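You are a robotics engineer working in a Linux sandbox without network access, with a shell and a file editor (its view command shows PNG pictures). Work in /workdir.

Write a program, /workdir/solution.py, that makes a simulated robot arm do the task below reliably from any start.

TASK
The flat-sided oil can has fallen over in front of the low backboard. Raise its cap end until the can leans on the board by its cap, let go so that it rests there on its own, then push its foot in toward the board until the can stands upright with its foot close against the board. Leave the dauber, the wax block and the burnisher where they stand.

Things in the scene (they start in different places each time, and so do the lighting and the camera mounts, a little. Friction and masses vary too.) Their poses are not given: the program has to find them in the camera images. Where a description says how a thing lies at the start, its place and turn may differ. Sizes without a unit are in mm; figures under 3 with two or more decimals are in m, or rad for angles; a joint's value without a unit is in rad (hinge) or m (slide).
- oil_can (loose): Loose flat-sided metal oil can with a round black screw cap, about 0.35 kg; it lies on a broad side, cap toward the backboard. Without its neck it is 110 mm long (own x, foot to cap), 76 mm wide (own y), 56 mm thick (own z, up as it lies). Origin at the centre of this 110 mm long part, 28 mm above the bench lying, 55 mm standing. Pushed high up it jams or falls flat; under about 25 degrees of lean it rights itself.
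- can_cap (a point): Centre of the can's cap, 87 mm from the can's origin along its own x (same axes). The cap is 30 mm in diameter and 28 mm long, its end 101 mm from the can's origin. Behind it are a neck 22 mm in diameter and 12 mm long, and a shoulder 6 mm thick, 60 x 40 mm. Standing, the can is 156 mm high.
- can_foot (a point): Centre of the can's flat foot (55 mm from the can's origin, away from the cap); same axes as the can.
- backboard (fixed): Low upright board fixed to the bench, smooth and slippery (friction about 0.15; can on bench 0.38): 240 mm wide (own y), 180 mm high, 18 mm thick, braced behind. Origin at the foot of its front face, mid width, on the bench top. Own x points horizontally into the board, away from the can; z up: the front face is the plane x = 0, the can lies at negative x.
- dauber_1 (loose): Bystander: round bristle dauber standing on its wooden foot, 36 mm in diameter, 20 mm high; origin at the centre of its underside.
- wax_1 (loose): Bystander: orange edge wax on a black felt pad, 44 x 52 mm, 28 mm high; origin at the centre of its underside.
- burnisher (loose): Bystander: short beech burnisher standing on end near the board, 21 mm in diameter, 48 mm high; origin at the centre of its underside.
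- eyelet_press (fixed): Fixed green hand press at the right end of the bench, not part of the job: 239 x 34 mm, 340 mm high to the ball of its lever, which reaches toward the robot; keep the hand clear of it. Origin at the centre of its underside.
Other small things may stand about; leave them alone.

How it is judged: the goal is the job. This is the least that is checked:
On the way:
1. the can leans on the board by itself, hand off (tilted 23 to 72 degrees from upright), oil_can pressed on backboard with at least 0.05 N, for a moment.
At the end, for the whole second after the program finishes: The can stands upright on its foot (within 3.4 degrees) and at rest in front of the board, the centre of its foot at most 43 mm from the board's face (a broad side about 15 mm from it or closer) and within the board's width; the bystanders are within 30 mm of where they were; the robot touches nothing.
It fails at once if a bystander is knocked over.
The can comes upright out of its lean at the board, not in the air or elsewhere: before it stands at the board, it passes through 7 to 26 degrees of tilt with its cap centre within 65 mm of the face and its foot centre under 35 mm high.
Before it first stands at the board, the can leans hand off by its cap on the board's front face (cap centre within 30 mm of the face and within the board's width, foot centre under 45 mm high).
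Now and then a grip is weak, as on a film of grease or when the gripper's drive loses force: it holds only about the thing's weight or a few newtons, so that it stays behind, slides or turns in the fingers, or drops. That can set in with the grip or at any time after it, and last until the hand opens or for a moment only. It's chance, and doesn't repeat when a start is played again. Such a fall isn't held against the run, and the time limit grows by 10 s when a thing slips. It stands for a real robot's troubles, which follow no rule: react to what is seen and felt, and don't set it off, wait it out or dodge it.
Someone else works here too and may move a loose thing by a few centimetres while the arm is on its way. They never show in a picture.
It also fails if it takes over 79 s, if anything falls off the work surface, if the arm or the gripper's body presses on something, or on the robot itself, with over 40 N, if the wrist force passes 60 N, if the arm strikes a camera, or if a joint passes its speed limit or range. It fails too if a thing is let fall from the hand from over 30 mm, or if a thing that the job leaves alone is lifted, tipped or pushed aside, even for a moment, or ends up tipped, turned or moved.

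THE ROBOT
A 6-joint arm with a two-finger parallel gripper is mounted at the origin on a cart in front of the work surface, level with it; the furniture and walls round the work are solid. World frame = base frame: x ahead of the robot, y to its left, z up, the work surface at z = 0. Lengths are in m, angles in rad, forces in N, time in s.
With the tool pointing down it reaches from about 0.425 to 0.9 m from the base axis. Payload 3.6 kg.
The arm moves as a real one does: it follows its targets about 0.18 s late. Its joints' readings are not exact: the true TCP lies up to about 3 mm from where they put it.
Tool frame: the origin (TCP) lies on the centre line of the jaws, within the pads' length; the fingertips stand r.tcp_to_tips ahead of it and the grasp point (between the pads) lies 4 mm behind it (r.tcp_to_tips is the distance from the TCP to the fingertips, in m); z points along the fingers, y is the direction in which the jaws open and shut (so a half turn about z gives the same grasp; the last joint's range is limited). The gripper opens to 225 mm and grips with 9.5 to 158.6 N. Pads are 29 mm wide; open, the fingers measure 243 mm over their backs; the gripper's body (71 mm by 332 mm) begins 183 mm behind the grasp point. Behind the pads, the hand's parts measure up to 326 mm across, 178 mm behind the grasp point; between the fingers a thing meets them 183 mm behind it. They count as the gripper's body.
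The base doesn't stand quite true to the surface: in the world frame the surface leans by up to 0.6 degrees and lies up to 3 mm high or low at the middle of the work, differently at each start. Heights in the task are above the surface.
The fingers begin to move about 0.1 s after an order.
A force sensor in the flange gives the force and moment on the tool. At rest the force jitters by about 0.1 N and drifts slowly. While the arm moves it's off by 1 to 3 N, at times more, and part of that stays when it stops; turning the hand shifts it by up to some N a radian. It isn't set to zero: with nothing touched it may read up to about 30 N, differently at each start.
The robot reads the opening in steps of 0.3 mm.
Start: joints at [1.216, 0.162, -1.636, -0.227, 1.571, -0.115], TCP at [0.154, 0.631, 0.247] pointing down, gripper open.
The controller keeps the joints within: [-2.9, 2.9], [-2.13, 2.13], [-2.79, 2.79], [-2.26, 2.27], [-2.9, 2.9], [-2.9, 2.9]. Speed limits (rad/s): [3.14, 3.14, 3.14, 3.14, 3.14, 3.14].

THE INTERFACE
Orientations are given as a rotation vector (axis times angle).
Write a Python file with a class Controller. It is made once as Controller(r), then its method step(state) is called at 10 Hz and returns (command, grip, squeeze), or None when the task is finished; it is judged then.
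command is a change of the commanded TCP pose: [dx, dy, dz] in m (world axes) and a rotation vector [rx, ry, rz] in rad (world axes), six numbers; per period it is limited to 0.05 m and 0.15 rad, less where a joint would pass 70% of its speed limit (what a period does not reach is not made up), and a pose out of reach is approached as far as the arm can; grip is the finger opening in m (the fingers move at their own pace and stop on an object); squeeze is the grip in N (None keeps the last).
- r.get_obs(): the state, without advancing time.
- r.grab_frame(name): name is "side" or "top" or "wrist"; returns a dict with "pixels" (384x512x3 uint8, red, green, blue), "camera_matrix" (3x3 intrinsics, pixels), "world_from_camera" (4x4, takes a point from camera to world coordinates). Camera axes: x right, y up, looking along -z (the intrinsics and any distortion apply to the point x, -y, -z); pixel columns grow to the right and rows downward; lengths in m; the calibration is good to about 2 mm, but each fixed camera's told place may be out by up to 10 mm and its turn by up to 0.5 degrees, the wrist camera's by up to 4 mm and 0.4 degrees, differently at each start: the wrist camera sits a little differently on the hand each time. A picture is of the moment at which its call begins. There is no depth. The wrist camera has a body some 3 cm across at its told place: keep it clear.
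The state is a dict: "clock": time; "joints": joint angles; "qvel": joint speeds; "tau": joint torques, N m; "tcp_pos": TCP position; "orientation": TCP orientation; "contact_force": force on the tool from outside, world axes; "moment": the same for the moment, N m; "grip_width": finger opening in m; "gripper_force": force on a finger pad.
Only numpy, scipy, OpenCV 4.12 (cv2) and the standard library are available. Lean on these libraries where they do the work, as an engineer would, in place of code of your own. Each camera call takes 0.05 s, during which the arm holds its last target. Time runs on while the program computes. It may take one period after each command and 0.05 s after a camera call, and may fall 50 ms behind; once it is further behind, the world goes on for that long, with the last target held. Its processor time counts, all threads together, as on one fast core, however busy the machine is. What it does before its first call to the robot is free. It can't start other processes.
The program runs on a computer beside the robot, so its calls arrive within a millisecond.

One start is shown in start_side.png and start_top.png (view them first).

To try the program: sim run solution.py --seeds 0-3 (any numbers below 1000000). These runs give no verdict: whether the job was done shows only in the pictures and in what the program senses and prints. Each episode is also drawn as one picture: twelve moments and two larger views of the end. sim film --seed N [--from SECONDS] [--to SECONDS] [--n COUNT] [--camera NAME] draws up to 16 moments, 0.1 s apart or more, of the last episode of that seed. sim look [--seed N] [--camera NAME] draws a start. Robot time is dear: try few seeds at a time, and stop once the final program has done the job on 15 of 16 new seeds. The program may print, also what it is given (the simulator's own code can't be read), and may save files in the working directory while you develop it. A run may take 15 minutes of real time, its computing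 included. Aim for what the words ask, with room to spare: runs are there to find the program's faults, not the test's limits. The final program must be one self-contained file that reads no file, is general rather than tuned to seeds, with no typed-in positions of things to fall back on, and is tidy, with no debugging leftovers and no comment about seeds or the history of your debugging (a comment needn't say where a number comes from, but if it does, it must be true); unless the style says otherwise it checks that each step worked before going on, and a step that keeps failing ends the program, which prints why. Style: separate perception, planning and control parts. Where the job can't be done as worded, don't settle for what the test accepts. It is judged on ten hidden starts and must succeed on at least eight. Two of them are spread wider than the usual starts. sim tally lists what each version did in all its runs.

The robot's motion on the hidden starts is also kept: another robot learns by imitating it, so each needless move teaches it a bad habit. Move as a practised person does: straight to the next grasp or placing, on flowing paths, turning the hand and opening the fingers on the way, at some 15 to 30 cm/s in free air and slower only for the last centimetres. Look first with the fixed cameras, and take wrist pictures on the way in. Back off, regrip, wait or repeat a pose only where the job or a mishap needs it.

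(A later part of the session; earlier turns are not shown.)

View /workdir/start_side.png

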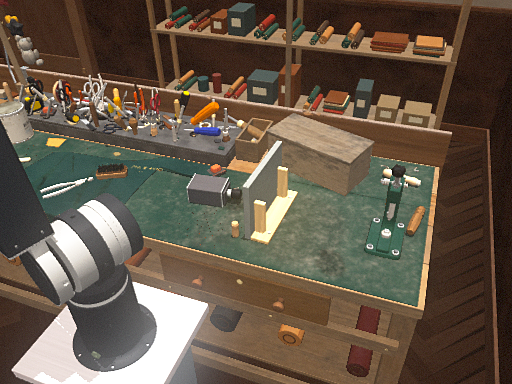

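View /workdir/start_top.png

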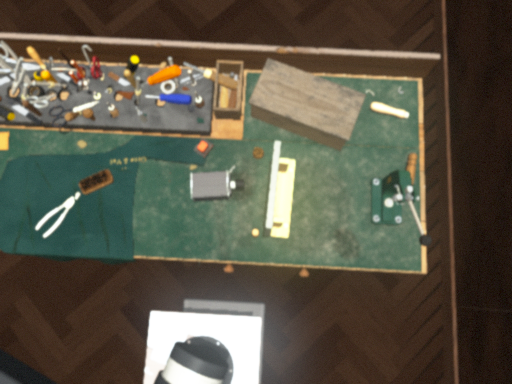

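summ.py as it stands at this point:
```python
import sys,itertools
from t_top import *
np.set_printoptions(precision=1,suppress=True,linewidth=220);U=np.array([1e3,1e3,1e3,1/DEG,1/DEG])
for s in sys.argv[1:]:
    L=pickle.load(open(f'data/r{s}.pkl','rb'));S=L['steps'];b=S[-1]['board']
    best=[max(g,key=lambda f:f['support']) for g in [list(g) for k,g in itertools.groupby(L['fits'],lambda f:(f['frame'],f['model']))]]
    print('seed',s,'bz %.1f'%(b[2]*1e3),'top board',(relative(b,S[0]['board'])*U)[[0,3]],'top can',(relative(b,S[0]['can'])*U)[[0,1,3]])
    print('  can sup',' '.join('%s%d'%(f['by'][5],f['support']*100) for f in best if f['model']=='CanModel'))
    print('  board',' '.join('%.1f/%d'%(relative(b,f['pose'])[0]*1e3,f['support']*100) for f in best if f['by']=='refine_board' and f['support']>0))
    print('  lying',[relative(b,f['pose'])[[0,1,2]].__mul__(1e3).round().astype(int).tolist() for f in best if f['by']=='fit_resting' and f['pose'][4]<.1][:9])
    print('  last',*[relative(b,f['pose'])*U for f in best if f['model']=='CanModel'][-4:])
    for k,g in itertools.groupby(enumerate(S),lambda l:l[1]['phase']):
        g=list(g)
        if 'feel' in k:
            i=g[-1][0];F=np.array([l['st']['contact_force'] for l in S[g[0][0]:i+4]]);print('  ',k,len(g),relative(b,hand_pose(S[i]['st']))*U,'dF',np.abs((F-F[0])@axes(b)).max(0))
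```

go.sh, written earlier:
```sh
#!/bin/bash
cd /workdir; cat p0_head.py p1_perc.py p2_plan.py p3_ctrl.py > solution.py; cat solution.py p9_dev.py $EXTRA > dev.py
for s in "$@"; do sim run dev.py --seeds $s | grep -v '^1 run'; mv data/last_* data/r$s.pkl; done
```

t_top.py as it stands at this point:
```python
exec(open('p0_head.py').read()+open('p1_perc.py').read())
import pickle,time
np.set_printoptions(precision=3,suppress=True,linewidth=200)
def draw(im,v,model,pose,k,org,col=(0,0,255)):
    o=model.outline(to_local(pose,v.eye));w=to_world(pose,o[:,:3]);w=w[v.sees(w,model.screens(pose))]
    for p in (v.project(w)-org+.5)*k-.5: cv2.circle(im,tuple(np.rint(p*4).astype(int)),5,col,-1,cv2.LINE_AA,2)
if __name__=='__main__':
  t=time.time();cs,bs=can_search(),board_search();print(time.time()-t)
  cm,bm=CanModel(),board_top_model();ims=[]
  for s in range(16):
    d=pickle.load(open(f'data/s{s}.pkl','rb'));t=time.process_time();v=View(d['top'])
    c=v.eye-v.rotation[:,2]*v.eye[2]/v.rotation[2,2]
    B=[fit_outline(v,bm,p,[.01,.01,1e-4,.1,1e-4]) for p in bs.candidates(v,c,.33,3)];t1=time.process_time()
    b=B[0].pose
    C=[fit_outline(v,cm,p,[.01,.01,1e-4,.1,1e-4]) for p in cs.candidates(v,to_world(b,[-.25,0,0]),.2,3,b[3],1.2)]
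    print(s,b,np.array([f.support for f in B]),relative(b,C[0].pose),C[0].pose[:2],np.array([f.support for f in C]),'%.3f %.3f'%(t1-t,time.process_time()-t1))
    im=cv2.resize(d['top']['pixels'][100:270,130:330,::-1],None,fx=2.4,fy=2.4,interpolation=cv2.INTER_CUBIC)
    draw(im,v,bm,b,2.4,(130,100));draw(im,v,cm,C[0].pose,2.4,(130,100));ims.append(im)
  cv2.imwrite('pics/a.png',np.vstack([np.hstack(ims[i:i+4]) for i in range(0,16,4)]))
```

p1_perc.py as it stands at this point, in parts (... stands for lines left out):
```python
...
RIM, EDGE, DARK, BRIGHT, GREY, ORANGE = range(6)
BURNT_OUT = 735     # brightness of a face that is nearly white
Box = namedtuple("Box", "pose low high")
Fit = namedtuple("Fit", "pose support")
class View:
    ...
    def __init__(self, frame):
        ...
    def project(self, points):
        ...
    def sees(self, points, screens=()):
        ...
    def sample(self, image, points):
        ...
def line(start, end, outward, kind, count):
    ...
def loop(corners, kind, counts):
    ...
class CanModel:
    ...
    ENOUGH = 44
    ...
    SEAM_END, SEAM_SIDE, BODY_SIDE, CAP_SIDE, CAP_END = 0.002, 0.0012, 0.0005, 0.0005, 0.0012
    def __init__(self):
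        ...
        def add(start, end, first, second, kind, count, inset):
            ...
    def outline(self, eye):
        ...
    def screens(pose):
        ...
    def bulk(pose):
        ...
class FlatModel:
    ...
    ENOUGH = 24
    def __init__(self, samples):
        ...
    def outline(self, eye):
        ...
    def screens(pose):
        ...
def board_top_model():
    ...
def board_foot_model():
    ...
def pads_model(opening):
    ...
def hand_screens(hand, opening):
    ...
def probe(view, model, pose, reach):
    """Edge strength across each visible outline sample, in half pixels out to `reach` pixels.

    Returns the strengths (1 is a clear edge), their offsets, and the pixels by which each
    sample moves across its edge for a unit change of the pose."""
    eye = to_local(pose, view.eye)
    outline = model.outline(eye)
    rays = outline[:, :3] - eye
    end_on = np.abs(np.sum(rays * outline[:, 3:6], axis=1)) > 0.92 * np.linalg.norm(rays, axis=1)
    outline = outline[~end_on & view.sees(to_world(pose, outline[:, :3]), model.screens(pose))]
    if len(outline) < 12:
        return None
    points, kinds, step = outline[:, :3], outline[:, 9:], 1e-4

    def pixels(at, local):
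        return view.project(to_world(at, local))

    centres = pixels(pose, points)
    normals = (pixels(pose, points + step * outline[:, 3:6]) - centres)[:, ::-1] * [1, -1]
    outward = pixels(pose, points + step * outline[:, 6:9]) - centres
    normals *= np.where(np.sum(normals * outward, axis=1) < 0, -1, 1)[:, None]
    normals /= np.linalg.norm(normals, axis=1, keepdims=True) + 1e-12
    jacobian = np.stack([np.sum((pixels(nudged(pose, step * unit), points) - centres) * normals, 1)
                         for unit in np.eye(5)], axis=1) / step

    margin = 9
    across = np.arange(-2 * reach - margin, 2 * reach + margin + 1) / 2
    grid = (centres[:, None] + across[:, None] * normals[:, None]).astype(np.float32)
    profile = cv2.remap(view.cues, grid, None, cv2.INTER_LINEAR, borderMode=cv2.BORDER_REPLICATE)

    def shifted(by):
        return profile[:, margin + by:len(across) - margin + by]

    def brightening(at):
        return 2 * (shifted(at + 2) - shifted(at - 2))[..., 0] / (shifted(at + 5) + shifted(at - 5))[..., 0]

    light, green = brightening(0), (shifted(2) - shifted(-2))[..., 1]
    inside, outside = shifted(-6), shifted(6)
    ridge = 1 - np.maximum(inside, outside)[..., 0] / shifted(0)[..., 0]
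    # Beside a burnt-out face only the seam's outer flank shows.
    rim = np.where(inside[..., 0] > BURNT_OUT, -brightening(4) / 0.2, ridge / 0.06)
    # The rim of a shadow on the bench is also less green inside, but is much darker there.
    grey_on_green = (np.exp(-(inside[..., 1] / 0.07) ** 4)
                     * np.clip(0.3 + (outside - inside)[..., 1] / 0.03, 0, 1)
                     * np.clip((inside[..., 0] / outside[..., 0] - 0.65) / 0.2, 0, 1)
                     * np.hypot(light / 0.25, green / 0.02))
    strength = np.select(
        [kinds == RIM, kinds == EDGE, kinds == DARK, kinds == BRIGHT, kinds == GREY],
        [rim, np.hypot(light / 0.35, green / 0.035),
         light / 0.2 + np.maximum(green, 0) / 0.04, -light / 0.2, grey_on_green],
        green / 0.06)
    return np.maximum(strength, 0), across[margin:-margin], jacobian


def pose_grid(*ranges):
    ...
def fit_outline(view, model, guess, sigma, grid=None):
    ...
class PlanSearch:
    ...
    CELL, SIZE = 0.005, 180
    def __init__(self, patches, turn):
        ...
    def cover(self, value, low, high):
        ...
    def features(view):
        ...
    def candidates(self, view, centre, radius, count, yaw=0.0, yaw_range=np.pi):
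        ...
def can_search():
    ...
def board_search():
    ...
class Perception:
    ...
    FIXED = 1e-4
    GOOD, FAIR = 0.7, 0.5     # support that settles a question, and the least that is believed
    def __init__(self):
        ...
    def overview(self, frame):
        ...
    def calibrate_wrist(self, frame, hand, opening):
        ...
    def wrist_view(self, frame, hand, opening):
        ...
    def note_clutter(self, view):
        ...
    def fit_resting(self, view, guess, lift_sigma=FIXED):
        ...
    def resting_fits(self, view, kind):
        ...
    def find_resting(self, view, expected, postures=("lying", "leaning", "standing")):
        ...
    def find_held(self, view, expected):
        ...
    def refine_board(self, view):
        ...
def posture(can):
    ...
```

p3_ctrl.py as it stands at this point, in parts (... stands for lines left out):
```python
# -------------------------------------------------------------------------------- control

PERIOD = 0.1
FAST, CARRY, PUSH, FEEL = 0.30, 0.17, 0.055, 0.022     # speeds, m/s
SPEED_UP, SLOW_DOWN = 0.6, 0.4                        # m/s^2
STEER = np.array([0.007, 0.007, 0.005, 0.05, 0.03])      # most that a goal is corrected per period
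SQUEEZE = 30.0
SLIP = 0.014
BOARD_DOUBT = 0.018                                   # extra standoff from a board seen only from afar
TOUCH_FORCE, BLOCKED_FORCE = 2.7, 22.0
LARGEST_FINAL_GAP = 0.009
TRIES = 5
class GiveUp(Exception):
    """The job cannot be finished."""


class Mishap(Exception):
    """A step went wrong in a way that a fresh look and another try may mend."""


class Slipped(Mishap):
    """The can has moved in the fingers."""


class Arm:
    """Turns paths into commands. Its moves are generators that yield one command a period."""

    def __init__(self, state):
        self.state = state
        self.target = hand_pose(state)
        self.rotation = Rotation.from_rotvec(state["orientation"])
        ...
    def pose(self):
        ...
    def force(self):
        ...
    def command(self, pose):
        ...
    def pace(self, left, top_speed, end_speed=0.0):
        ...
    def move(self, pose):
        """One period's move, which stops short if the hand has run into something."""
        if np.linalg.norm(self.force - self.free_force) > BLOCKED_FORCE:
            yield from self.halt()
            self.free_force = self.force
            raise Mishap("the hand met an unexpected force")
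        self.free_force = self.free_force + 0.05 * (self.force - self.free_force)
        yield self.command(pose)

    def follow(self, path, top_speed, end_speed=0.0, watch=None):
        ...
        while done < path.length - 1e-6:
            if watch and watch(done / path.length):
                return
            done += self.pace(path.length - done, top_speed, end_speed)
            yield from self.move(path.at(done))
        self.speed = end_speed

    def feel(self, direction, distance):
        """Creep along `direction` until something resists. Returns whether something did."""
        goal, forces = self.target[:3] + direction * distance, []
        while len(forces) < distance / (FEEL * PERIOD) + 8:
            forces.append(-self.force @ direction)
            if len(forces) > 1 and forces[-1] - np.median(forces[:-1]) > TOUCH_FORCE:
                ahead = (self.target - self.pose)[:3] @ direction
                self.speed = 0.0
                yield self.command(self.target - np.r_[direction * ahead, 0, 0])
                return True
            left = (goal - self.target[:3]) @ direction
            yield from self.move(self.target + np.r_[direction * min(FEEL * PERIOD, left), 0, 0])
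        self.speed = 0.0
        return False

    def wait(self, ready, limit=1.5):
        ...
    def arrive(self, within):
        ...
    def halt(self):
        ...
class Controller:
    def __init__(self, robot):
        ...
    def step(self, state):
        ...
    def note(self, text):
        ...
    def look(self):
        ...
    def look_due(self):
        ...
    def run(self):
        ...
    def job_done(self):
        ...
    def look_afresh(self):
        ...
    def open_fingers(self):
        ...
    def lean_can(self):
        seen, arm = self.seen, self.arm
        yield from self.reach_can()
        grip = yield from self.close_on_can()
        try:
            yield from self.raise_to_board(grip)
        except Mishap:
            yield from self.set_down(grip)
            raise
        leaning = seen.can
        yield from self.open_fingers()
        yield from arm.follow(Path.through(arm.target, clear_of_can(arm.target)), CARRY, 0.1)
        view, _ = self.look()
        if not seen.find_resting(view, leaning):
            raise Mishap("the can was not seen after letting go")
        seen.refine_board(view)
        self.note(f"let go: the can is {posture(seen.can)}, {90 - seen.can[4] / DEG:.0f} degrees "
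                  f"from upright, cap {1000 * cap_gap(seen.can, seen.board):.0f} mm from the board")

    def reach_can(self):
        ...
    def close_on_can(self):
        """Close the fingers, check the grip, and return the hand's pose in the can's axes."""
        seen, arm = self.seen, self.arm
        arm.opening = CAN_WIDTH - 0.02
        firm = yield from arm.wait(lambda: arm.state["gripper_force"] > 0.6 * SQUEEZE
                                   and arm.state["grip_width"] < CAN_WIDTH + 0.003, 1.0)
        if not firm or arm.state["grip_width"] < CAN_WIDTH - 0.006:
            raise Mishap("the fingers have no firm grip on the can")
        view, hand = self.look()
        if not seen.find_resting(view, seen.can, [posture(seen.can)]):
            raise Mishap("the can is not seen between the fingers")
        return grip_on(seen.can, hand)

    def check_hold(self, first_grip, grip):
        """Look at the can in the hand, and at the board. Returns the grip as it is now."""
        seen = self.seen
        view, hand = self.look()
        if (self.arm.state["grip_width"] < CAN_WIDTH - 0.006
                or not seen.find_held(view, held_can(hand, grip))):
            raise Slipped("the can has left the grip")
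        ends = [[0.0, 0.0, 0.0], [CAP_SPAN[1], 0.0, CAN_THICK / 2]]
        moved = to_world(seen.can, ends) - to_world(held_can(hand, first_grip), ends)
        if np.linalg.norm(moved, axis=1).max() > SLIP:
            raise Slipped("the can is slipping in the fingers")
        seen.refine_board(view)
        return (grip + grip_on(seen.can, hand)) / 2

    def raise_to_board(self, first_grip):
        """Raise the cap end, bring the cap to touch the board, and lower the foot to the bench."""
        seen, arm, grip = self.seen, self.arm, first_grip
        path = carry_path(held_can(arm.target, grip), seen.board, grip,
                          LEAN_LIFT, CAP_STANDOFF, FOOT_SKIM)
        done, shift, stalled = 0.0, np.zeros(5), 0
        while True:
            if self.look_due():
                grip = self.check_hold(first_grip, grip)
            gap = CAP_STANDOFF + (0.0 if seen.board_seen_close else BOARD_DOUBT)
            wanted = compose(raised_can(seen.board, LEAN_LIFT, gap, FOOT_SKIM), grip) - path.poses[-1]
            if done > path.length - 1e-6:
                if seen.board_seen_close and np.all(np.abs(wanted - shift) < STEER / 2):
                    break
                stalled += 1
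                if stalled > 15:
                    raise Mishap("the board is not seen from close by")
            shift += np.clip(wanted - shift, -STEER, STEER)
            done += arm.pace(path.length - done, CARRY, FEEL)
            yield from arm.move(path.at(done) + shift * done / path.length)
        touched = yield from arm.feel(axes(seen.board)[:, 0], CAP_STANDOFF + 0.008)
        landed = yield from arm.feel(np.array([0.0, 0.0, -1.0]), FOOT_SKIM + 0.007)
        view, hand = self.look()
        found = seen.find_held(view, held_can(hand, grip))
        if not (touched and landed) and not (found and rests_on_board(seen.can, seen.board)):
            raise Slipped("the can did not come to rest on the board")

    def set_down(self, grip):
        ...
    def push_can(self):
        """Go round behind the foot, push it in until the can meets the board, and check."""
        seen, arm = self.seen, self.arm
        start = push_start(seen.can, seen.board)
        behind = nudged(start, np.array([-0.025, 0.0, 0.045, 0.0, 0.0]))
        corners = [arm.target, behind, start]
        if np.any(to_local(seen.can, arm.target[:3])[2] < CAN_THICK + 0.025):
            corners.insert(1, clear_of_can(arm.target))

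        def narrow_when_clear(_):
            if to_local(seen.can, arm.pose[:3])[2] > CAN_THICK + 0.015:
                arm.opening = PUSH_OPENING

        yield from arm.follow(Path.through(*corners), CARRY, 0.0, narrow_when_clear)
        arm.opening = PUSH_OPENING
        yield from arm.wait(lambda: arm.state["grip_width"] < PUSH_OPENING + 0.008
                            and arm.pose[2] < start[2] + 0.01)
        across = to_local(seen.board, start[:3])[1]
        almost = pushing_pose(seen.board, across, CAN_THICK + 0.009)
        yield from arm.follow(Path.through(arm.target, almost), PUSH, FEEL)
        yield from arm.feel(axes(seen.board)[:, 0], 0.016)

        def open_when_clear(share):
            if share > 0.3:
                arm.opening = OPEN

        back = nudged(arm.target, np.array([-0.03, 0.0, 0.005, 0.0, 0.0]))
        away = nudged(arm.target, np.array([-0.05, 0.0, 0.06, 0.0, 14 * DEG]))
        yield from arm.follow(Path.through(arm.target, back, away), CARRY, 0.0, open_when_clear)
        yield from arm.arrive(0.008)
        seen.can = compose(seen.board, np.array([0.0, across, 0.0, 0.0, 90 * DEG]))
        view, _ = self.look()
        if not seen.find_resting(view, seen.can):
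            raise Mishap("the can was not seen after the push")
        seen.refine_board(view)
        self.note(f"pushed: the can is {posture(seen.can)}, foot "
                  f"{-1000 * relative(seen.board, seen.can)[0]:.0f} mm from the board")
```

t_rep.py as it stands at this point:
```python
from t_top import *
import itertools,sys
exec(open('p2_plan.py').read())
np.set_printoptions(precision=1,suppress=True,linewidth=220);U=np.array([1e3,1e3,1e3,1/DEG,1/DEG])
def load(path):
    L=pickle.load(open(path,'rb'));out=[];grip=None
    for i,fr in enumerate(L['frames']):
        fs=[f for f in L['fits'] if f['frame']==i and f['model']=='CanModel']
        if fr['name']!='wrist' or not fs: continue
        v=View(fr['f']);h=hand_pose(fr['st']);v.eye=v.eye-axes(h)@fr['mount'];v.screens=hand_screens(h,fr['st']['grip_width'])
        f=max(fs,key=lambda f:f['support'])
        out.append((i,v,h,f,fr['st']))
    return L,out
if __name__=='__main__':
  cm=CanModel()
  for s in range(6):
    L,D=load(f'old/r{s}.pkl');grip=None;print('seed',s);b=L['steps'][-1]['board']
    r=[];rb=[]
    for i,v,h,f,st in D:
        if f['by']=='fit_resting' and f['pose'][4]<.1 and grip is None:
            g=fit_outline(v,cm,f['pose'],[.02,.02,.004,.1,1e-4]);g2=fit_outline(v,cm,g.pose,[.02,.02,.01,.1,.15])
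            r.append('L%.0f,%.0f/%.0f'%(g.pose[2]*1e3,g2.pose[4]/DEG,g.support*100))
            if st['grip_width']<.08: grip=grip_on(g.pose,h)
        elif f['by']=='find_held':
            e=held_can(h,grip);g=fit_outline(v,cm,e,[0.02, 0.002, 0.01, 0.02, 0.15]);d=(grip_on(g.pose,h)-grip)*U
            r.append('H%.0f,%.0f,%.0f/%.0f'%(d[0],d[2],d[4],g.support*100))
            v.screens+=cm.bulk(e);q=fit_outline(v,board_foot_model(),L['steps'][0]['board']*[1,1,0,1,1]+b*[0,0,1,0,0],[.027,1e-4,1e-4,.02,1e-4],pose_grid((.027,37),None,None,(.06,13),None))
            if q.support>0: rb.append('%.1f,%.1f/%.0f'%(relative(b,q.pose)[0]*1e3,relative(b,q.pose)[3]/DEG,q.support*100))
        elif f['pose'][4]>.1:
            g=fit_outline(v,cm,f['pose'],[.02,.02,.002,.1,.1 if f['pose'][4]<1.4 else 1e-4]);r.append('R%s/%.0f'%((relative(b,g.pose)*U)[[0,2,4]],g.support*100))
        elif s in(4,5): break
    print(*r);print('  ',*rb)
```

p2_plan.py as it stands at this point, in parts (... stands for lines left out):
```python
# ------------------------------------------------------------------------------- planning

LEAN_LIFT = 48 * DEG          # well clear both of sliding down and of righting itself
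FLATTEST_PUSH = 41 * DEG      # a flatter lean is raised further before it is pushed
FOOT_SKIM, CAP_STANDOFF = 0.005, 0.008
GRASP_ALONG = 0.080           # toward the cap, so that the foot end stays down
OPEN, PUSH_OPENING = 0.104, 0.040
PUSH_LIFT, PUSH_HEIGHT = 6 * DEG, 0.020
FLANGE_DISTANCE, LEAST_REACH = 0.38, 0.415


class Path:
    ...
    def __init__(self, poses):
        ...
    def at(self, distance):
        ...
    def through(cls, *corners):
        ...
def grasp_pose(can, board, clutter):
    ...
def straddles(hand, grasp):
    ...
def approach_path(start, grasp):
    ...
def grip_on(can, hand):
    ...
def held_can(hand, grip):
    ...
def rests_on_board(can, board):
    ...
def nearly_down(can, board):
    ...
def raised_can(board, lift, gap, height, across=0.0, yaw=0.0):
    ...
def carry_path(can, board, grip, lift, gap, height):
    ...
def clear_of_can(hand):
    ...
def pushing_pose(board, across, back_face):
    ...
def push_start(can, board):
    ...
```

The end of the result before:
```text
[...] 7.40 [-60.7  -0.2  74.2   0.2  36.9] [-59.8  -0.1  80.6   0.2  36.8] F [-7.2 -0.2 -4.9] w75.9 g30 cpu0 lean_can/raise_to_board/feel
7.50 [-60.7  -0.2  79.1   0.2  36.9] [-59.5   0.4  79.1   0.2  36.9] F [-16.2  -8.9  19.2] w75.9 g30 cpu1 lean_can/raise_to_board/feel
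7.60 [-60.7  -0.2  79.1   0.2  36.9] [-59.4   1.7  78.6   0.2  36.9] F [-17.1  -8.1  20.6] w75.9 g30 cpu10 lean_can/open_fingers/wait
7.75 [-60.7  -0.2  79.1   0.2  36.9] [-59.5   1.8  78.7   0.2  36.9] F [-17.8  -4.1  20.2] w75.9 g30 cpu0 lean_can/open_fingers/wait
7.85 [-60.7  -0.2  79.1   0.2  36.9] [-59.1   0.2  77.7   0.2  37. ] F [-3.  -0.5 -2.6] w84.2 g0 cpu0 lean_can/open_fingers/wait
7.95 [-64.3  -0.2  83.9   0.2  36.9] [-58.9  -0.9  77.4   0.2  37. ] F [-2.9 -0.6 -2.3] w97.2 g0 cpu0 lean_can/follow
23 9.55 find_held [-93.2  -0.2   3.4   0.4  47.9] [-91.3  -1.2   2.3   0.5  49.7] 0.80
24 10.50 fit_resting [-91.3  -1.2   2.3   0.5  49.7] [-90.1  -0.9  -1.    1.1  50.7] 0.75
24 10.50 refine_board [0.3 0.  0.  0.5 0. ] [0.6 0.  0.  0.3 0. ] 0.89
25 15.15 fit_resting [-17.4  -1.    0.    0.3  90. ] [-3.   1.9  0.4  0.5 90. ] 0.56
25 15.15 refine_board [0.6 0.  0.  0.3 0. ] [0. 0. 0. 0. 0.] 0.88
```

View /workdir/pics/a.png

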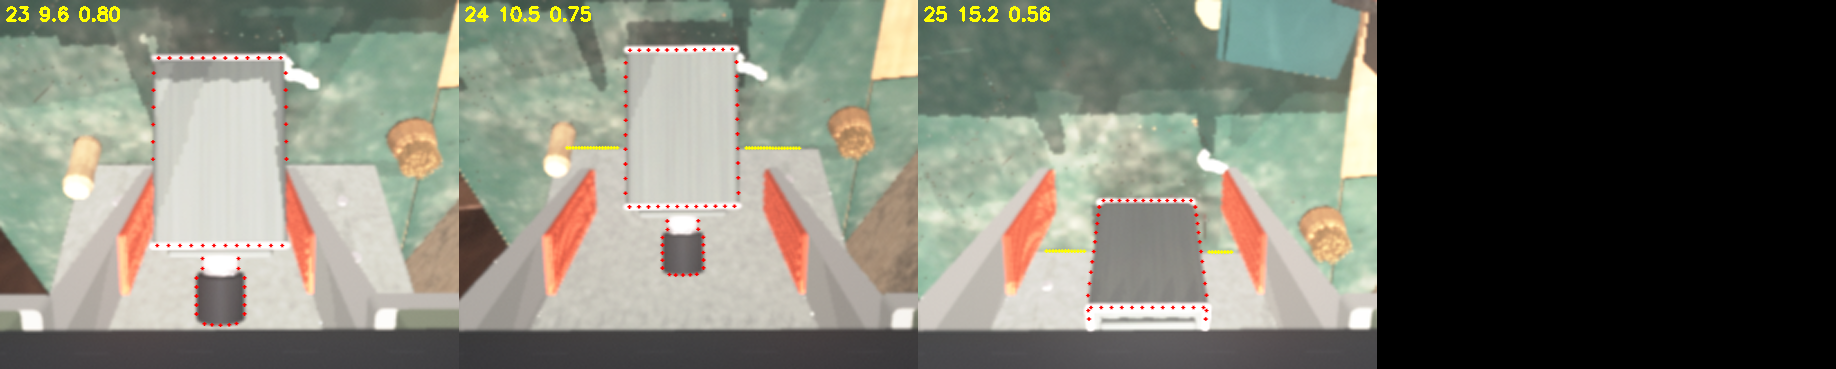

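```bash
cd /workdir; cp data/r[14567].pkl old/; python3 - <<'E'
s=open('p1_perc.py').read()
s=s.replace("    ridge = 1 - np.maximum(inside, outside)[..., 0] / shifted(0)[..., 0]\n","""    flanks = (np.maximum(inside, outside) + np.maximum(shifted(-9), shifted(9)))[..., 0] / 2
    ridge = 1 - flanks / shifted(0)[..., 0]
""")
open('p1_perc.py','w').write(s)
s=open('p3_ctrl.py').read()
s=s.replace("FAST, CARRY, PUSH, FEEL = 0.30, 0.17, 0.055, 0.022     # speeds, m/s","FAST, CARRY, PUSH, FEEL, LAND = 0.30, 0.17, 0.055, 0.02, 0.012     # speeds, m/s")
s=s.replace("def feel(self, direction, distance):","def feel(self, direction, distance, speed=FEEL):").replace("distance / (FEEL * PERIOD) + 8","distance / (speed * PERIOD) + 5").replace("min(FEEL * PERIOD, left)","min(speed * PERIOD, left)").replace("FOOT_SKIM + 0.007)","FOOT_SKIM + 0.007, LAND)")
s=s.replace("np.array([-0.05, 0.0, 0.06, 0.0, 14 * DEG])","np.array([-0.04, 0.0, 0.08, 0.0, 18 * DEG])")
s=s.replace('''        view, hand = self.look()
        found = seen.find_held(view, held_can(hand, grip))
        if not (touched and landed) and not (found and rests_on_board(seen.can, seen.board)):
            raise Slipped("the can did not come to rest on the board")
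''','''        if touched and landed:
            seen.can = held_can(arm.pose, grip)
            return
        view, hand = self.look()
        if not (seen.find_held(view, held_can(hand, grip)) and rests_on_board(seen.can, seen.board)):
            raise Mishap("the can did not come to rest on the board")
''')
s=s.replace('''

class Slipped(Mishap):
    """The can has moved in the fingers."""
''','').replace("raise Slipped","raise Mishap")
open('p3_ctrl.py','w').write(s)
s=open('p2_plan.py').read()
s=s.replace("FOOT_SKIM, CAP_STANDOFF = 0.005, 0.008","FOOT_SKIM, CAP_STANDOFF = 0.004, 0.008")
open('p2_plan.py','w').write(s)
E
python3 t_rep.py | cut -c1-330
cat > inj_base.py <<'E'

Dev = Controller
class Controller(Dev):
    def __init__(s, r):
        Dev.__init__(s, r); s.fault=0
        if LATE:
            orig=s.seen.find_resting; s.off=np.array([.015,.03,0,.15,0]); s.true=None
            def fr(view, expected, *a):
                ok=orig(view, s.true if s.true is not None and s.off is not None else expected, *a)
                if s.off is not None:
                    if s.arm.target[2]<LATE: s.off=None
                    elif ok: s.true=s.seen.can; s.seen.can=nudged(s.seen.can,s.off)
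                return ok
            s.seen.find_resting=fr
        if EARLY:
            ov=s.seen.overview
            def o(f):
                ok=ov(f); s.seen.can=nudged(s.seen.can,np.array([.03,-.035,0,.2,0])); return ok
            s.seen.overview=o
    def step(s, st):
        out=Dev.step(s, st)
        if out is None: return out
        if DROP and s.fault==0 and 'raise' in s.phase and s.arm.pose[4]>DROP*DEG: s.fault=1; print('drop at',st['clock'])
        if s.fault==1:
            if out[1]>.09: s.fault=2
            else: out=(out[0],.078,out[2])
        return out
E
for c in "8 0 1 12" "9 0.1 0 28" "10 0 0 22"; do set -- $c; (echo "LATE=$2;EARLY=$3;DROP=$4"; cat inj_base.py) > inj.py; EXTRA=inj.py ./go.sh $1; done; python3 summ.py 8 9 10
```

```text
seed 0
L2,-2/91 L2,-2/97 L3,-0/97 L4,0/97 L5,0/97 L5,0/93 H0,-0,-0/95 H0,-1,1/96 H-0,-0,-0/96 H-0,0,0/95 H0,-1,1/93 H-0,1,0/93 H-0,1,0/89 H-0,1,1/89 H-0,1,-2/87 R[-82.8   2.2  54.8]/79 R[-4.7  4.2 90. ]/83
   -0.4,0.1/100 0.7,0.1/79 0.7,0.2/89 0.8,0.3/94
seed 1
L-1,-2/79 L-1,-1/94 L-0,-1/84 L0,-1/94 L-0,0/98 L-0,0/100 H0,0,0/98 H-2,9,5/91 H-2,10,5/89 H-0,-1,-0/100 H-0,-1,0/82 H-1,-1,1/73 H-1,-0,1/80 H-0,1,-0/100 H-1,1,0/93 H-1,1,0/91 H-0,1,-3/91 R[-85.1  -2.4  52. ]/78 R[-2.1  1.4 90. ]/88
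   0.0,-0.3/84 -0.3,-0.0/88 -0.2,-0.0/100
seed 2
L-2,-1/70 L-2,-2/96 L-2,1/95 L-2,1/95 L-1,1/94 L0,1/93 H-0,-0,-1/96 H-0,-1,-1/95 H-0,-0,-0/95 H-0,-2,2/89 H-0,-0,1/93 H-0,-0,1/87 H-0,0,-0/76 H-0,-0,1/80 H-0,0,-3/93 R[-80.1   2.9  55.9]/90 R[-5.   4.4 90. ]/81
   -0.0,-0.0/100 0.6,0.1/100 0.9,0.3/75 0.9,0.4/100 0.8,0.3/100
seed 3
L-1,-1/78 L-3,-1/90 L-2,1/92 L-3,0/95 L-2,0/94 L-2,0/95 H0,-1,0/95 H-1,2,-1/96 H-1,2,-1/95 H-1,1,-1/91 H-1,2,-1/69 H-1,3,-2/80 H-1,2,-1/87 H-1,3,-1/87 H-1,3,-3/89 R[-81.3   1.6  55.1]/68 R[-4.6  4.4 90. ]/82
   0.4,-0.2/100 0.5,-0.0/54 0.7,-0.0/100 0.7,-0.0/100
seed 4
L2,-1/65 L1,0/90 L1,1/94 L1,1/94 L2,0/98 L2,1/98 H0,-1,-1/100 H4,10,4/96 H4,10,4/96
  
seed 5
L1,-0/72 L-1,-1/94 L-0,-0/94 L1,-0/97 L1,-0/98 L1,-1/96 H0,0,1/96 H0,-1,1/90 H-0,1,1/96 H-0,1,1/94 H-0,1,0/94 H-0,1,1/92 H-0,1,1/90 H-0,1,1/92 H-0,1,-1/92 R[-86.3  -2.5  50. ]/78 R[ 1.2  0.3 90. ]/70
   0.1,-0.3/100 -0.5,-0.0/62 -0.6,0.1/100 -0.7,0.1/100
seed 8: ran (19.57 s, 0.17 s of it while the program computed)
  peaks (forces smoothed over 0.04 s; joint_speed as a share of its limit): {'wrist_N': 24.14, 'joint_speed': 0.33}
  printed:
    drop at 5.4
      5.9 s  the can is slipping in the fingers; looking again
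     13.1 s  let go: the can is leaning, 40 degrees from upright, cap 0 mm from the board
     18.1 s  pushed: the can is standing, foot 1 mm from the board
     18.1 s  the can stands at the board
seed 8 drawn, picture: /workdir/pics/film_31_8.png
seed 9: ran (18.51 s, 0.26 s of it while the program computed)
  peaks (forces smoothed over 0.04 s; joint_speed as a share of its limit): {'wrist_N': 18.06, 'joint_speed': 0.32}
  printed:
    drop at 6.8083
      7.3 s  the can is slipping in the fingers; looking again
     12.1 s  let go: the can is leaning, 40 degrees from upright, cap 1 mm from the board
     17.0 s  pushed: the can is standing, foot 1 mm from the board
     17.0 s  the can stands at the board
seed 9 drawn, picture: /workdir/pics/film_32_9.png
seed 10: ran (19.36 s, 0.16 s of it while the program computed)
  peaks (forces smoothed over 0.04 s; joint_speed as a share of its limit): {'wrist_N': 20.66, 'joint_speed': 0.28}
  printed:
    drop at 5.4
      5.9 s  the can is slipping in the fingers; looking again
     12.8 s  let go: the can is leaning, 40 degrees from upright, cap -3 mm from the board
     17.9 s  pushed: the can is standing, foot 1 mm from the board
     17.9 s  the can stands at the board
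seed 10 drawn, picture: /workdir/pics/film_33_10.png
seed 8 bz -0.1 top board [ 3.3 -1.7] top can [-205.6  -28.7    4.3]
  can sup i91 e74 e90 e96 e96 e100 e100 e100 h100 h100 h100 h98 h85 h75 h89 e89 e88 e91 e86 e78 e90 e95 e96 e95 e92 h92 h92 h90 h76 h78 h76 h85 e74 e67
  board 0.9/84 -0.2/76 -0.2/76 0.2/76 0.3/62 0.2/71 0.0/61 0.7/20
  lying [[-234, 5, 0], [-235, 6, -1], [-235, 6, -1], [-236, 6, 0], [-236, 5, 0], [-236, 5, 0], [-236, 5, 0], [-158, 9, 0], [-158, 9, 0]]
  last [-123.7    1.3    5.    -0.9   40.7] [-109.5    0.6    5.4   -0.7   45.5] [-90.3   1.2  -0.3   0.   50.2] [-1.3  0.9  0.4 -1.  90. ]
   lean_can/raise_to_board/feel 15 [-61.9   0.2  80.4   0.1  38.7] dF [14.   5.9 20.9]
   push_can/feel 8 [-71.3   1.9  20.4   0.    5.7] dF [13.7  1.8  8.8]
seed 9 bz -2.4 top board [-2.  -1.9] top can [-239.8    6.7   12.1]
  can sup i84 e76 e87 e89 e92 e98 e87 e88 e93 e100 h100 h100 h90 h70 h87 h92 h89 h91 h91 e76 e77 e79 e80 e90 h89 h89 h90 e82 e61
  board 0.3/100 0.9/54 -0.3/79 -0.2/62 0.1/62 0.4/91 0.0/97 0.0/25
  lying [[-239, -7, 1], [-239, -7, -1], [-239, -8, -1], [-239, -8, 0], [-240, -9, 1], [-240, -9, 1], [-240, -9, 1], [-240, -9, 1], [-240, -10, 1]]
  last [-123.     1.7   10.9    0.    42. ] [-112.     3.2    9.3   -0.5   46.3] [-91.6   0.3   0.1   0.3  49.8] [-0.5  5.1 -0.9  0.2 90. ]
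   lean_can/raise_to_board/feel 13 [-62.3  -0.5  80.8   0.   32.7] dF [ 8.2  5.2 11.5]
   push_can/feel 8 [-71.2   0.9  20.4   0.    5.8] dF [14.6  2.4 10.5]
seed 10 bz 2.4 top board [-2.  -1.9] top can [-250.8  -14.1    9.6]
  can sup i93 e77 e93 e84 e100 e100 e100 h100 h100 h78 h83 h98 h92 h89 h85 e90 e92 e95 e92 e76 e84 e88 e83 h87 h81 h81 h83 h87 h87 h89 e76 e69
  board 0.3/100 0.3/100 0.5/95 0.4/96 0.3/96 -0.6/83 -0.8/96 -0.5/100 0.0/54
  lying [[-245, -17, -2], [-246, -17, -2], [-246, -18, 0], [-247, -18, 0], [-247, -18, 0], [-247, -18, 0], [-156, -1, -1], [-156, -1, -1], [-156, -1, -1]]
  last [-125.1   -2.8    3.3   -0.4   40. ] [-107.5   -2.3    2.8   -0.3   45.6] [-88.4   1.3  -1.6   1.1  49.7] [-1.1  4.1  0.7  0.9 90. ]
   lean_can/raise_to_board/feel 17 [-61.4   1.   80.    0.3  40. ] dF [10.   6.4 20.4]
   push_can/feel 9 [-69.9   1.   20.6   0.2   5.8] dF [16.8  0.8  1.6]
```

```bash
cd /workdir; python3 show.py 10 sf 5.3 9|grep -v refine | cut -c1-150; python3 show.py 9 s 2.3 4.6 | cut -c1-100;python3 show.py 9 f 6.6 9|grep -v refine
python3 - <<'E'
import subprocess,cv2,numpy as np
o=[]
for s,a,b in((8,12.9,19),(9,12,19),(10,12.7,19),(9,6.9,7.9),(10,5.5,6.7)):
    subprocess.run(f'python3 show.py {s} p {a} {b}',shell=True);o.append(cv2.imread('pics/a.png')[:369])
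cv2.imwrite('pics/b.png',np.vstack([np.hstack([o[0][:,:918],o[1][:,:918]]),np.hstack([o[2][:,:918],o[2][:,918:]]),o[3],o[4]]))
E
```

View /workdir/pics/b.png

```text
5.30 [-84.8   1.4  82.2  -0.8  28.5] [-110.6   -2.3   75.1   -0.    19.3] F [ 1.2  0.3 -1.9] w75.9 g30 cpu0 lean_can/raise_to_board
5.40 [-78.8   1.3  83.5  -0.9  30.9] [-100.4   -2.    77.4   -0.4   22.4] F [ 1.3  1.4 -3. ] w75.9 g30 cpu10 lean_can/raise_to_board
5.55 [-74.9   1.2  84.2  -0.9  32.5] [-88.   -2.   80.1  -0.8  26.8] F [ 0.5 -0.7 -3.3] w75.9 g30 cpu0 lean_can/raise_to_board
5.65 [-82.   -1.4  82.   -0.8  29.1] [-82.   -1.4  82.   -0.8  29.1] F [0.5 0.4 0.5] w77.8 g0 cpu9 lean_can/set_down/halt
5.80 [-82.   -1.4  82.   -0.8  29.1] [-76.7  -1.2  83.3  -0.9  31.2] F [ 0.1 -0.1 -0.8] w78.1 g0 cpu0 lean_can/set_down/halt
5.90 [-82.   -1.4  82.   -0.8  29.1] [-79.   -0.9  82.6  -1.   30.7] F [-0.1 -0.   0. ] w78.1 g0 cpu33 look_afresh/open_fingers/wait
6.05 [-82.   -1.4  82.   -0.8  29.1] [-82.8  -0.1  82.4  -0.8  29.5] F [ 1.1 -0.1  0.7] w78.1 g0 cpu0 look_afresh/open_fingers/wait
6.15 [-82.   -1.4  82.   -0.8  29.1] [-82.9  -0.7  82.2  -0.8  29.2] F [ 2.1 -0.2  0.7] w86.4 g0 cpu0 look_afresh/open_fingers/wait
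6.25 [-81.8  -1.4  79.8  -0.8  27.5] [-82.7  -1.   82.3  -0.8  29.1] F [ 1.4 -0.   0.5] w99.2 g0 cpu12 lean_can/reach_can
6.40 [-81.8  -1.4  79.3  -0.8  27.2] [-82.5  -1.2  82.2  -0.8  28.9] F [ 0.1 -0.2  0.3] w103.9 g0 cpu0 lean_can/reach_can
6.50 [-81.2  -1.4  76.1  -0.8  25. ] [-82.3  -1.2  81.3  -0.8  28.1] F [ 1.5 -0.2  1. ] w103.9 g0 cpu13 lean_can/reach_can
6.65 [-80.6  -1.5  70.9  -0.7  21.3] [-82.   -1.3  80.   -0.8  27.2] F [ 0.2 -0.1 -0. ] w103.9 g0 cpu0 lean_can/reach_can
6.75 [-80.   -1.5  63.6  -0.7  16. ] [-81.7  -1.4  77.7  -0.8  25.8] F [-1.1 -0.3  0.5] w103.9 g0 cpu13 lean_can/reach_can
6.90 [-78.9  -1.6  54.   -0.6   9.1] [-80.9  -1.5  72.4  -0.8  22.2] F [-0.8 -0.6  1.3] w103.9 g0 cpu0 lean_can/reach_can
7.00 [-78.1  -1.6  46.3  -0.6   3.5] [-80.4  -1.9  66.6  -0.8  18.4] F [-2.5 -0.1  0.9] w103.9 g0 cpu13 lean_can/reach_can
7.15 [-77.4  -1.6  40.   -0.5  -1. ] [-79.   -2.2  56.5  -0.8  11.3] F [ 0.3  0.8 -0.2] w103.9 g0 cpu0 lean_can/reach_can
7.25 [-76.4  -1.6  35.7  -0.5  -4.5] [-78.4  -2.2  50.3  -0.7   6.7] F [ 1.9  0.5 -0.4] w103.9 g0 cpu17 lean_can/reach_can
7.40 [-76.   -1.6  32.3  -0.4  -6.9] [-77.4  -0.8  45.2  -0.6   0.8] F [-0.1 -1.4  2.1] w103.9 g0 cpu0 lean_can/reach_can
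7.50 [-75.7  -1.6  30.5  -0.5  -8.3] [-76.8  -0.   42.3  -0.5  -2.3] F [ 0.3 -0.4  1.6] w103.9 g0 cpu13 lean_can/reach_can
7.65 [-75.6  -1.7  29.7  -0.5  -8.8] [-75.9   0.2  38.   -0.5  -5.8] F [1.  0.1 0.6] w103.9 g0 cpu0 lean_can/reach_can
7.75 [-76.   -1.6  30.   -0.3  -9. ] [-75.7   0.   35.5  -0.5  -7.2] F [1.7 0.5 1. ] w103.9 g0 cpu12 lean_can/reach_can
7.90 [-76.   -1.6  30.   -0.3  -9. ] [-75.7  -0.8  32.3  -0.5  -8.5] F [ 1.  -0.4 -0.4] w103.9 g0 cpu0 lean_can/close_on_can/wait
8.00 [-76.   -1.6  30.   -0.3  -9. ] [-75.9  -0.8  31.6  -0.4  -8.8] F [ 0.8 -0.3  0.4] w103.9 g0 cpu0 lean_can/close_on_can/wait
8.10 [-76.   -1.6  30.   -0.3  -9. ] [-76.1  -0.8  31.3  -0.4  -9. ] F [0.3 0.1 0.2] w95.6 g0 cpu0 lean_can/close_on_can/wait
8.20 [-76.   -1.6  30.   -0.3  -9. ] [-76.2  -0.9  31.1  -0.3  -9. ] F [ 0.1 -0.1  0.5] w82.8 g0 cpu0 lean_can/close_on_can/wait
8.30 [-77.7  -1.5  34.5  -0.4  -8. ] [-76.2  -0.9  31.   -0.3  -9. ] F [ 0.2 -1.2  4.3] w75.9 g30 cpu10 lean_can/raise_to_board
8.45 [-81.6  -1.2  42.7  -0.4  -5.7] [-76.2  -0.9  31.   -0.3  -9. ] F [ 0.4 -2.   5.7] w75.9 g30 cpu0 lean_can/raise_to_board
8.55 [-87.8  -0.7  49.6  -0.5  -1.6] [-77.5  -2.3  31.1  -0.1  -8.7] F [4.2 2.8 6.5] w75.9 g30 cpu12 lean_can/raise_to_board
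8.70 [-93.4  -0.3  55.   -0.6   2.7] [-80.7  -6.2  35.1  -0.3  -6.5] F [ 3.  -1.4 -3.4] w75.9 g30 cpu0 lean_can/raise_to_board
8.80 [-97.7   0.1  60.1  -0.6   7.5] [-84.5  -5.7  40.4  -0.3  -3.8] F [ 3.1 -0.6 -4.1] w75.9 g30 cpu12 lean_can/raise_to_board
8.95 [-99.9   0.4  64.8  -0.6  12.2] [-91.2  -5.   47.6  -0.4   1. ] F [ 1.7 -1.3 -3.4] w75.9 g30 cpu0 lean_can/raise_to_board
13 5.40 find_held [-145.1   -1.7    4.5   -0.4   37. ] [-144.6   -2.3    4.1   -0.5   37.1] 0.93
14 5.65 find_held [-117.8   -0.8    4.2   -0.8   43.7] [-127.8   -1.2   -0.3   -0.4   30.4] 0.89
15 5.90 find_held [-127.8   -1.2    0.4   -0.4   -0. ] [-156.8   -1.3   -0.1   -0.4   -0.2] 0.85
16 6.25 fit_resting [-156.8   -1.3    0.4   -0.4   -0. ] [-156.2   -1.2   -0.7   -0.4   -0. ] 0.90
17 6.50 fit_resting [-156.2   -1.2   -0.7   -0.4   -0. ] [-156.    -1.2   -1.    -0.4   -0. ] 0.93
18 6.75 fit_resting [-156.    -1.2   -1.    -0.4   -0. ] [-156.1   -1.2   -1.    -0.4   -0. ] 0.95
19 7.00 fit_resting [-156.1   -1.2   -1.    -0.4   -0. ] [-156.2   -1.1   -1.    -0.4   -0. ] 0.92
20 7.25 fit_resting [-156.2   -1.1   -1.    -0.4   -0. ] [-155.7   -1.1   -0.5   -0.4   -0. ] 0.77
21 7.50 fit_resting [-155.7   -1.1   -0.5   -0.4   -0. ] [-155.6   -1.    -0.5   -0.4   -0. ] 0.84
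22 7.75 fit_resting [-155.6   -1.    -0.5   -0.4   -0. ] [-156.    -1.2    0.    -0.3   -0. ] 0.89
23 8.30 fit_resting [-156.    -1.2    0.    -0.3   -0. ] [-156.2   -1.1    0.3   -0.4   -0. ] 0.84
24 8.55 find_held [-157.3   -2.1   -0.1   -0.1    0.3] [-157.9   -2.7    1.6   -0.2   -0.6] 0.87
25 8.80 find_held [-161.8   -5.2    3.5   -0.3    4.7] [-162.1   -5.5    5.    -0.5    3.6] 0.82
2.36 [-279.3   -6.4  177.     7.7   -5.6] [-355.5  -31.1  187.8    3.    -4.6] F [-1.3  1.1  0.8] w1
2.46 [-252.2    1.1  167.8    9.3   -6.2] [-327.5  -23.1  184.3    4.7   -4.9] F [-2.4  0.5  2.1] w1
2.56 [-227.6    7.7  154.7   10.6   -7.1] [-299.8  -15.2  179.6    6.5   -5.3] F [-1.7  0.4  1.8] w1
2.66 [-211.5   20.6  137.5   14.3   -8.1] [-272.6   -7.5  172.4    8.1   -5.8] F [-1.3  1.8  2.8] w1
2.81 [-196.9   30.5  121.8   17.6   -9.1] [-239.4    1.6  158.3   10.1   -6.8] F [-1.  -1.3  1.9] w1
2.91 [-187.4   39.1  106.1   20.7  -10.1] [-223.8   10.2  146.8   12.5   -7.5] F [-4.4  1.5  1.4] w1
3.06 [-180.9   46.8   94.4   21.9  -10.8] [-204.6   22.2  127.7   16.4   -8.8] F [-1.4 -0.6  0.4] w1
3.16 [-173.2   38.8   86.    19.   -11.3] [-195.4   29.7  115.8   18.8   -9.5] F [-2.1  0.1 -0.3] w1
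3.31 [-172.2   32.    81.5   16.1  -11.6] [-185.4   38.4   99.7   20.8  -10.6] F [-3.2  2.7 -0.3] w1
3.41 [-173.4   25.4   80.4   13.3  -11.8] [-177.9   40.9   94.5   20.1  -10.8] F [-0.9  2.3  1.3] w1
3.56 [-175.1   18.7   79.9   13.2  -11.8] [-172.3   36.3   87.2   17.3  -11.3] F [-1.4  0.9 -0.6] w1
3.66 [-177.5   12.1   80.5   13.   -11.8] [-173.2   29.2   80.9   15.2  -11.8] F [-2.3  0.7 -1.8] w1
3.81 [-176.8    6.    73.2   13.   -12.3] [-175.1   20.7   78.9   13.6  -11.9] F [-1.8  0.9 -0.7] w1
3.91 [-172.5    7.1   60.7   13.1  -13.1] [-176.4   15.9   79.3   13.3  -11.9] F [-2.  -0.   1.7] w1
4.06 [-167.9    8.1   47.6   13.1  -13.9] [-176.7    8.9   75.    12.7  -12.2] F [-3.4 -0.6 -1.1] w1
4.16 [-164.7    8.8   38.8   13.1  -14.5] [-173.7    9.4   70.2   12.8  -12.5] F [-2.5  0.6  3.7] w1
4.31 [-162.9    9.2   33.5   13.1  -14.8] [-169.2    8.7   54.6   12.9  -13.5] F [-2.5  0.4  0.6] w1
4.41 [-162.4    9.2   31.8   13.2  -14.9] [-166.8    8.7   45.8   13.   -14.1] F [-2.6  0.7  0.1] w1
4.56 [-162.     9.2   30.8   13.2  -15. ] [-164.6    8.1   36.1   13.1  -14.8] F [-2.2  0.6  0.2] w1
17 6.81 find_held [-115.7    4.2    9.1   -0.3   44. ] [-115.8    3.9    9.1   -1.    43.6] 0.89
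18 7.06 find_held [-104.5    2.5    8.    -0.2   47.1] [-109.8    0.7   -0.2    2.1   40.7] 0.91
19 7.31 find_held [-105.2    0.1    6.    -0.1   47.5] [-112.3   -1.    -0.4    1.6   39.3] 0.91
20 7.66 fit_resting [-132.    -1.     0.8   -0.    28. ] [-115.2   -2.     0.9    1.2   37.9] 0.76
21 7.91 fit_resting [-115.2   -2.     0.9    1.2   37.9] [-114.4   -1.8    0.5    1.1   38.3] 0.78
22 8.16 fit_resting [-114.4   -1.8    0.5    1.1   38.3] [-114.1   -1.9    0.1    1.1   38.4] 0.79
23 8.41 fit_resting [-114.1   -1.9    0.1    1.1   38.4] [-114.    -1.8   -0.     1.1   38.6] 0.81
24 8.96 fit_resting [-114.    -1.8   -0.     1.1   38.6] [-113.8   -2.1   -0.2    1.    38.9] 0.91
```

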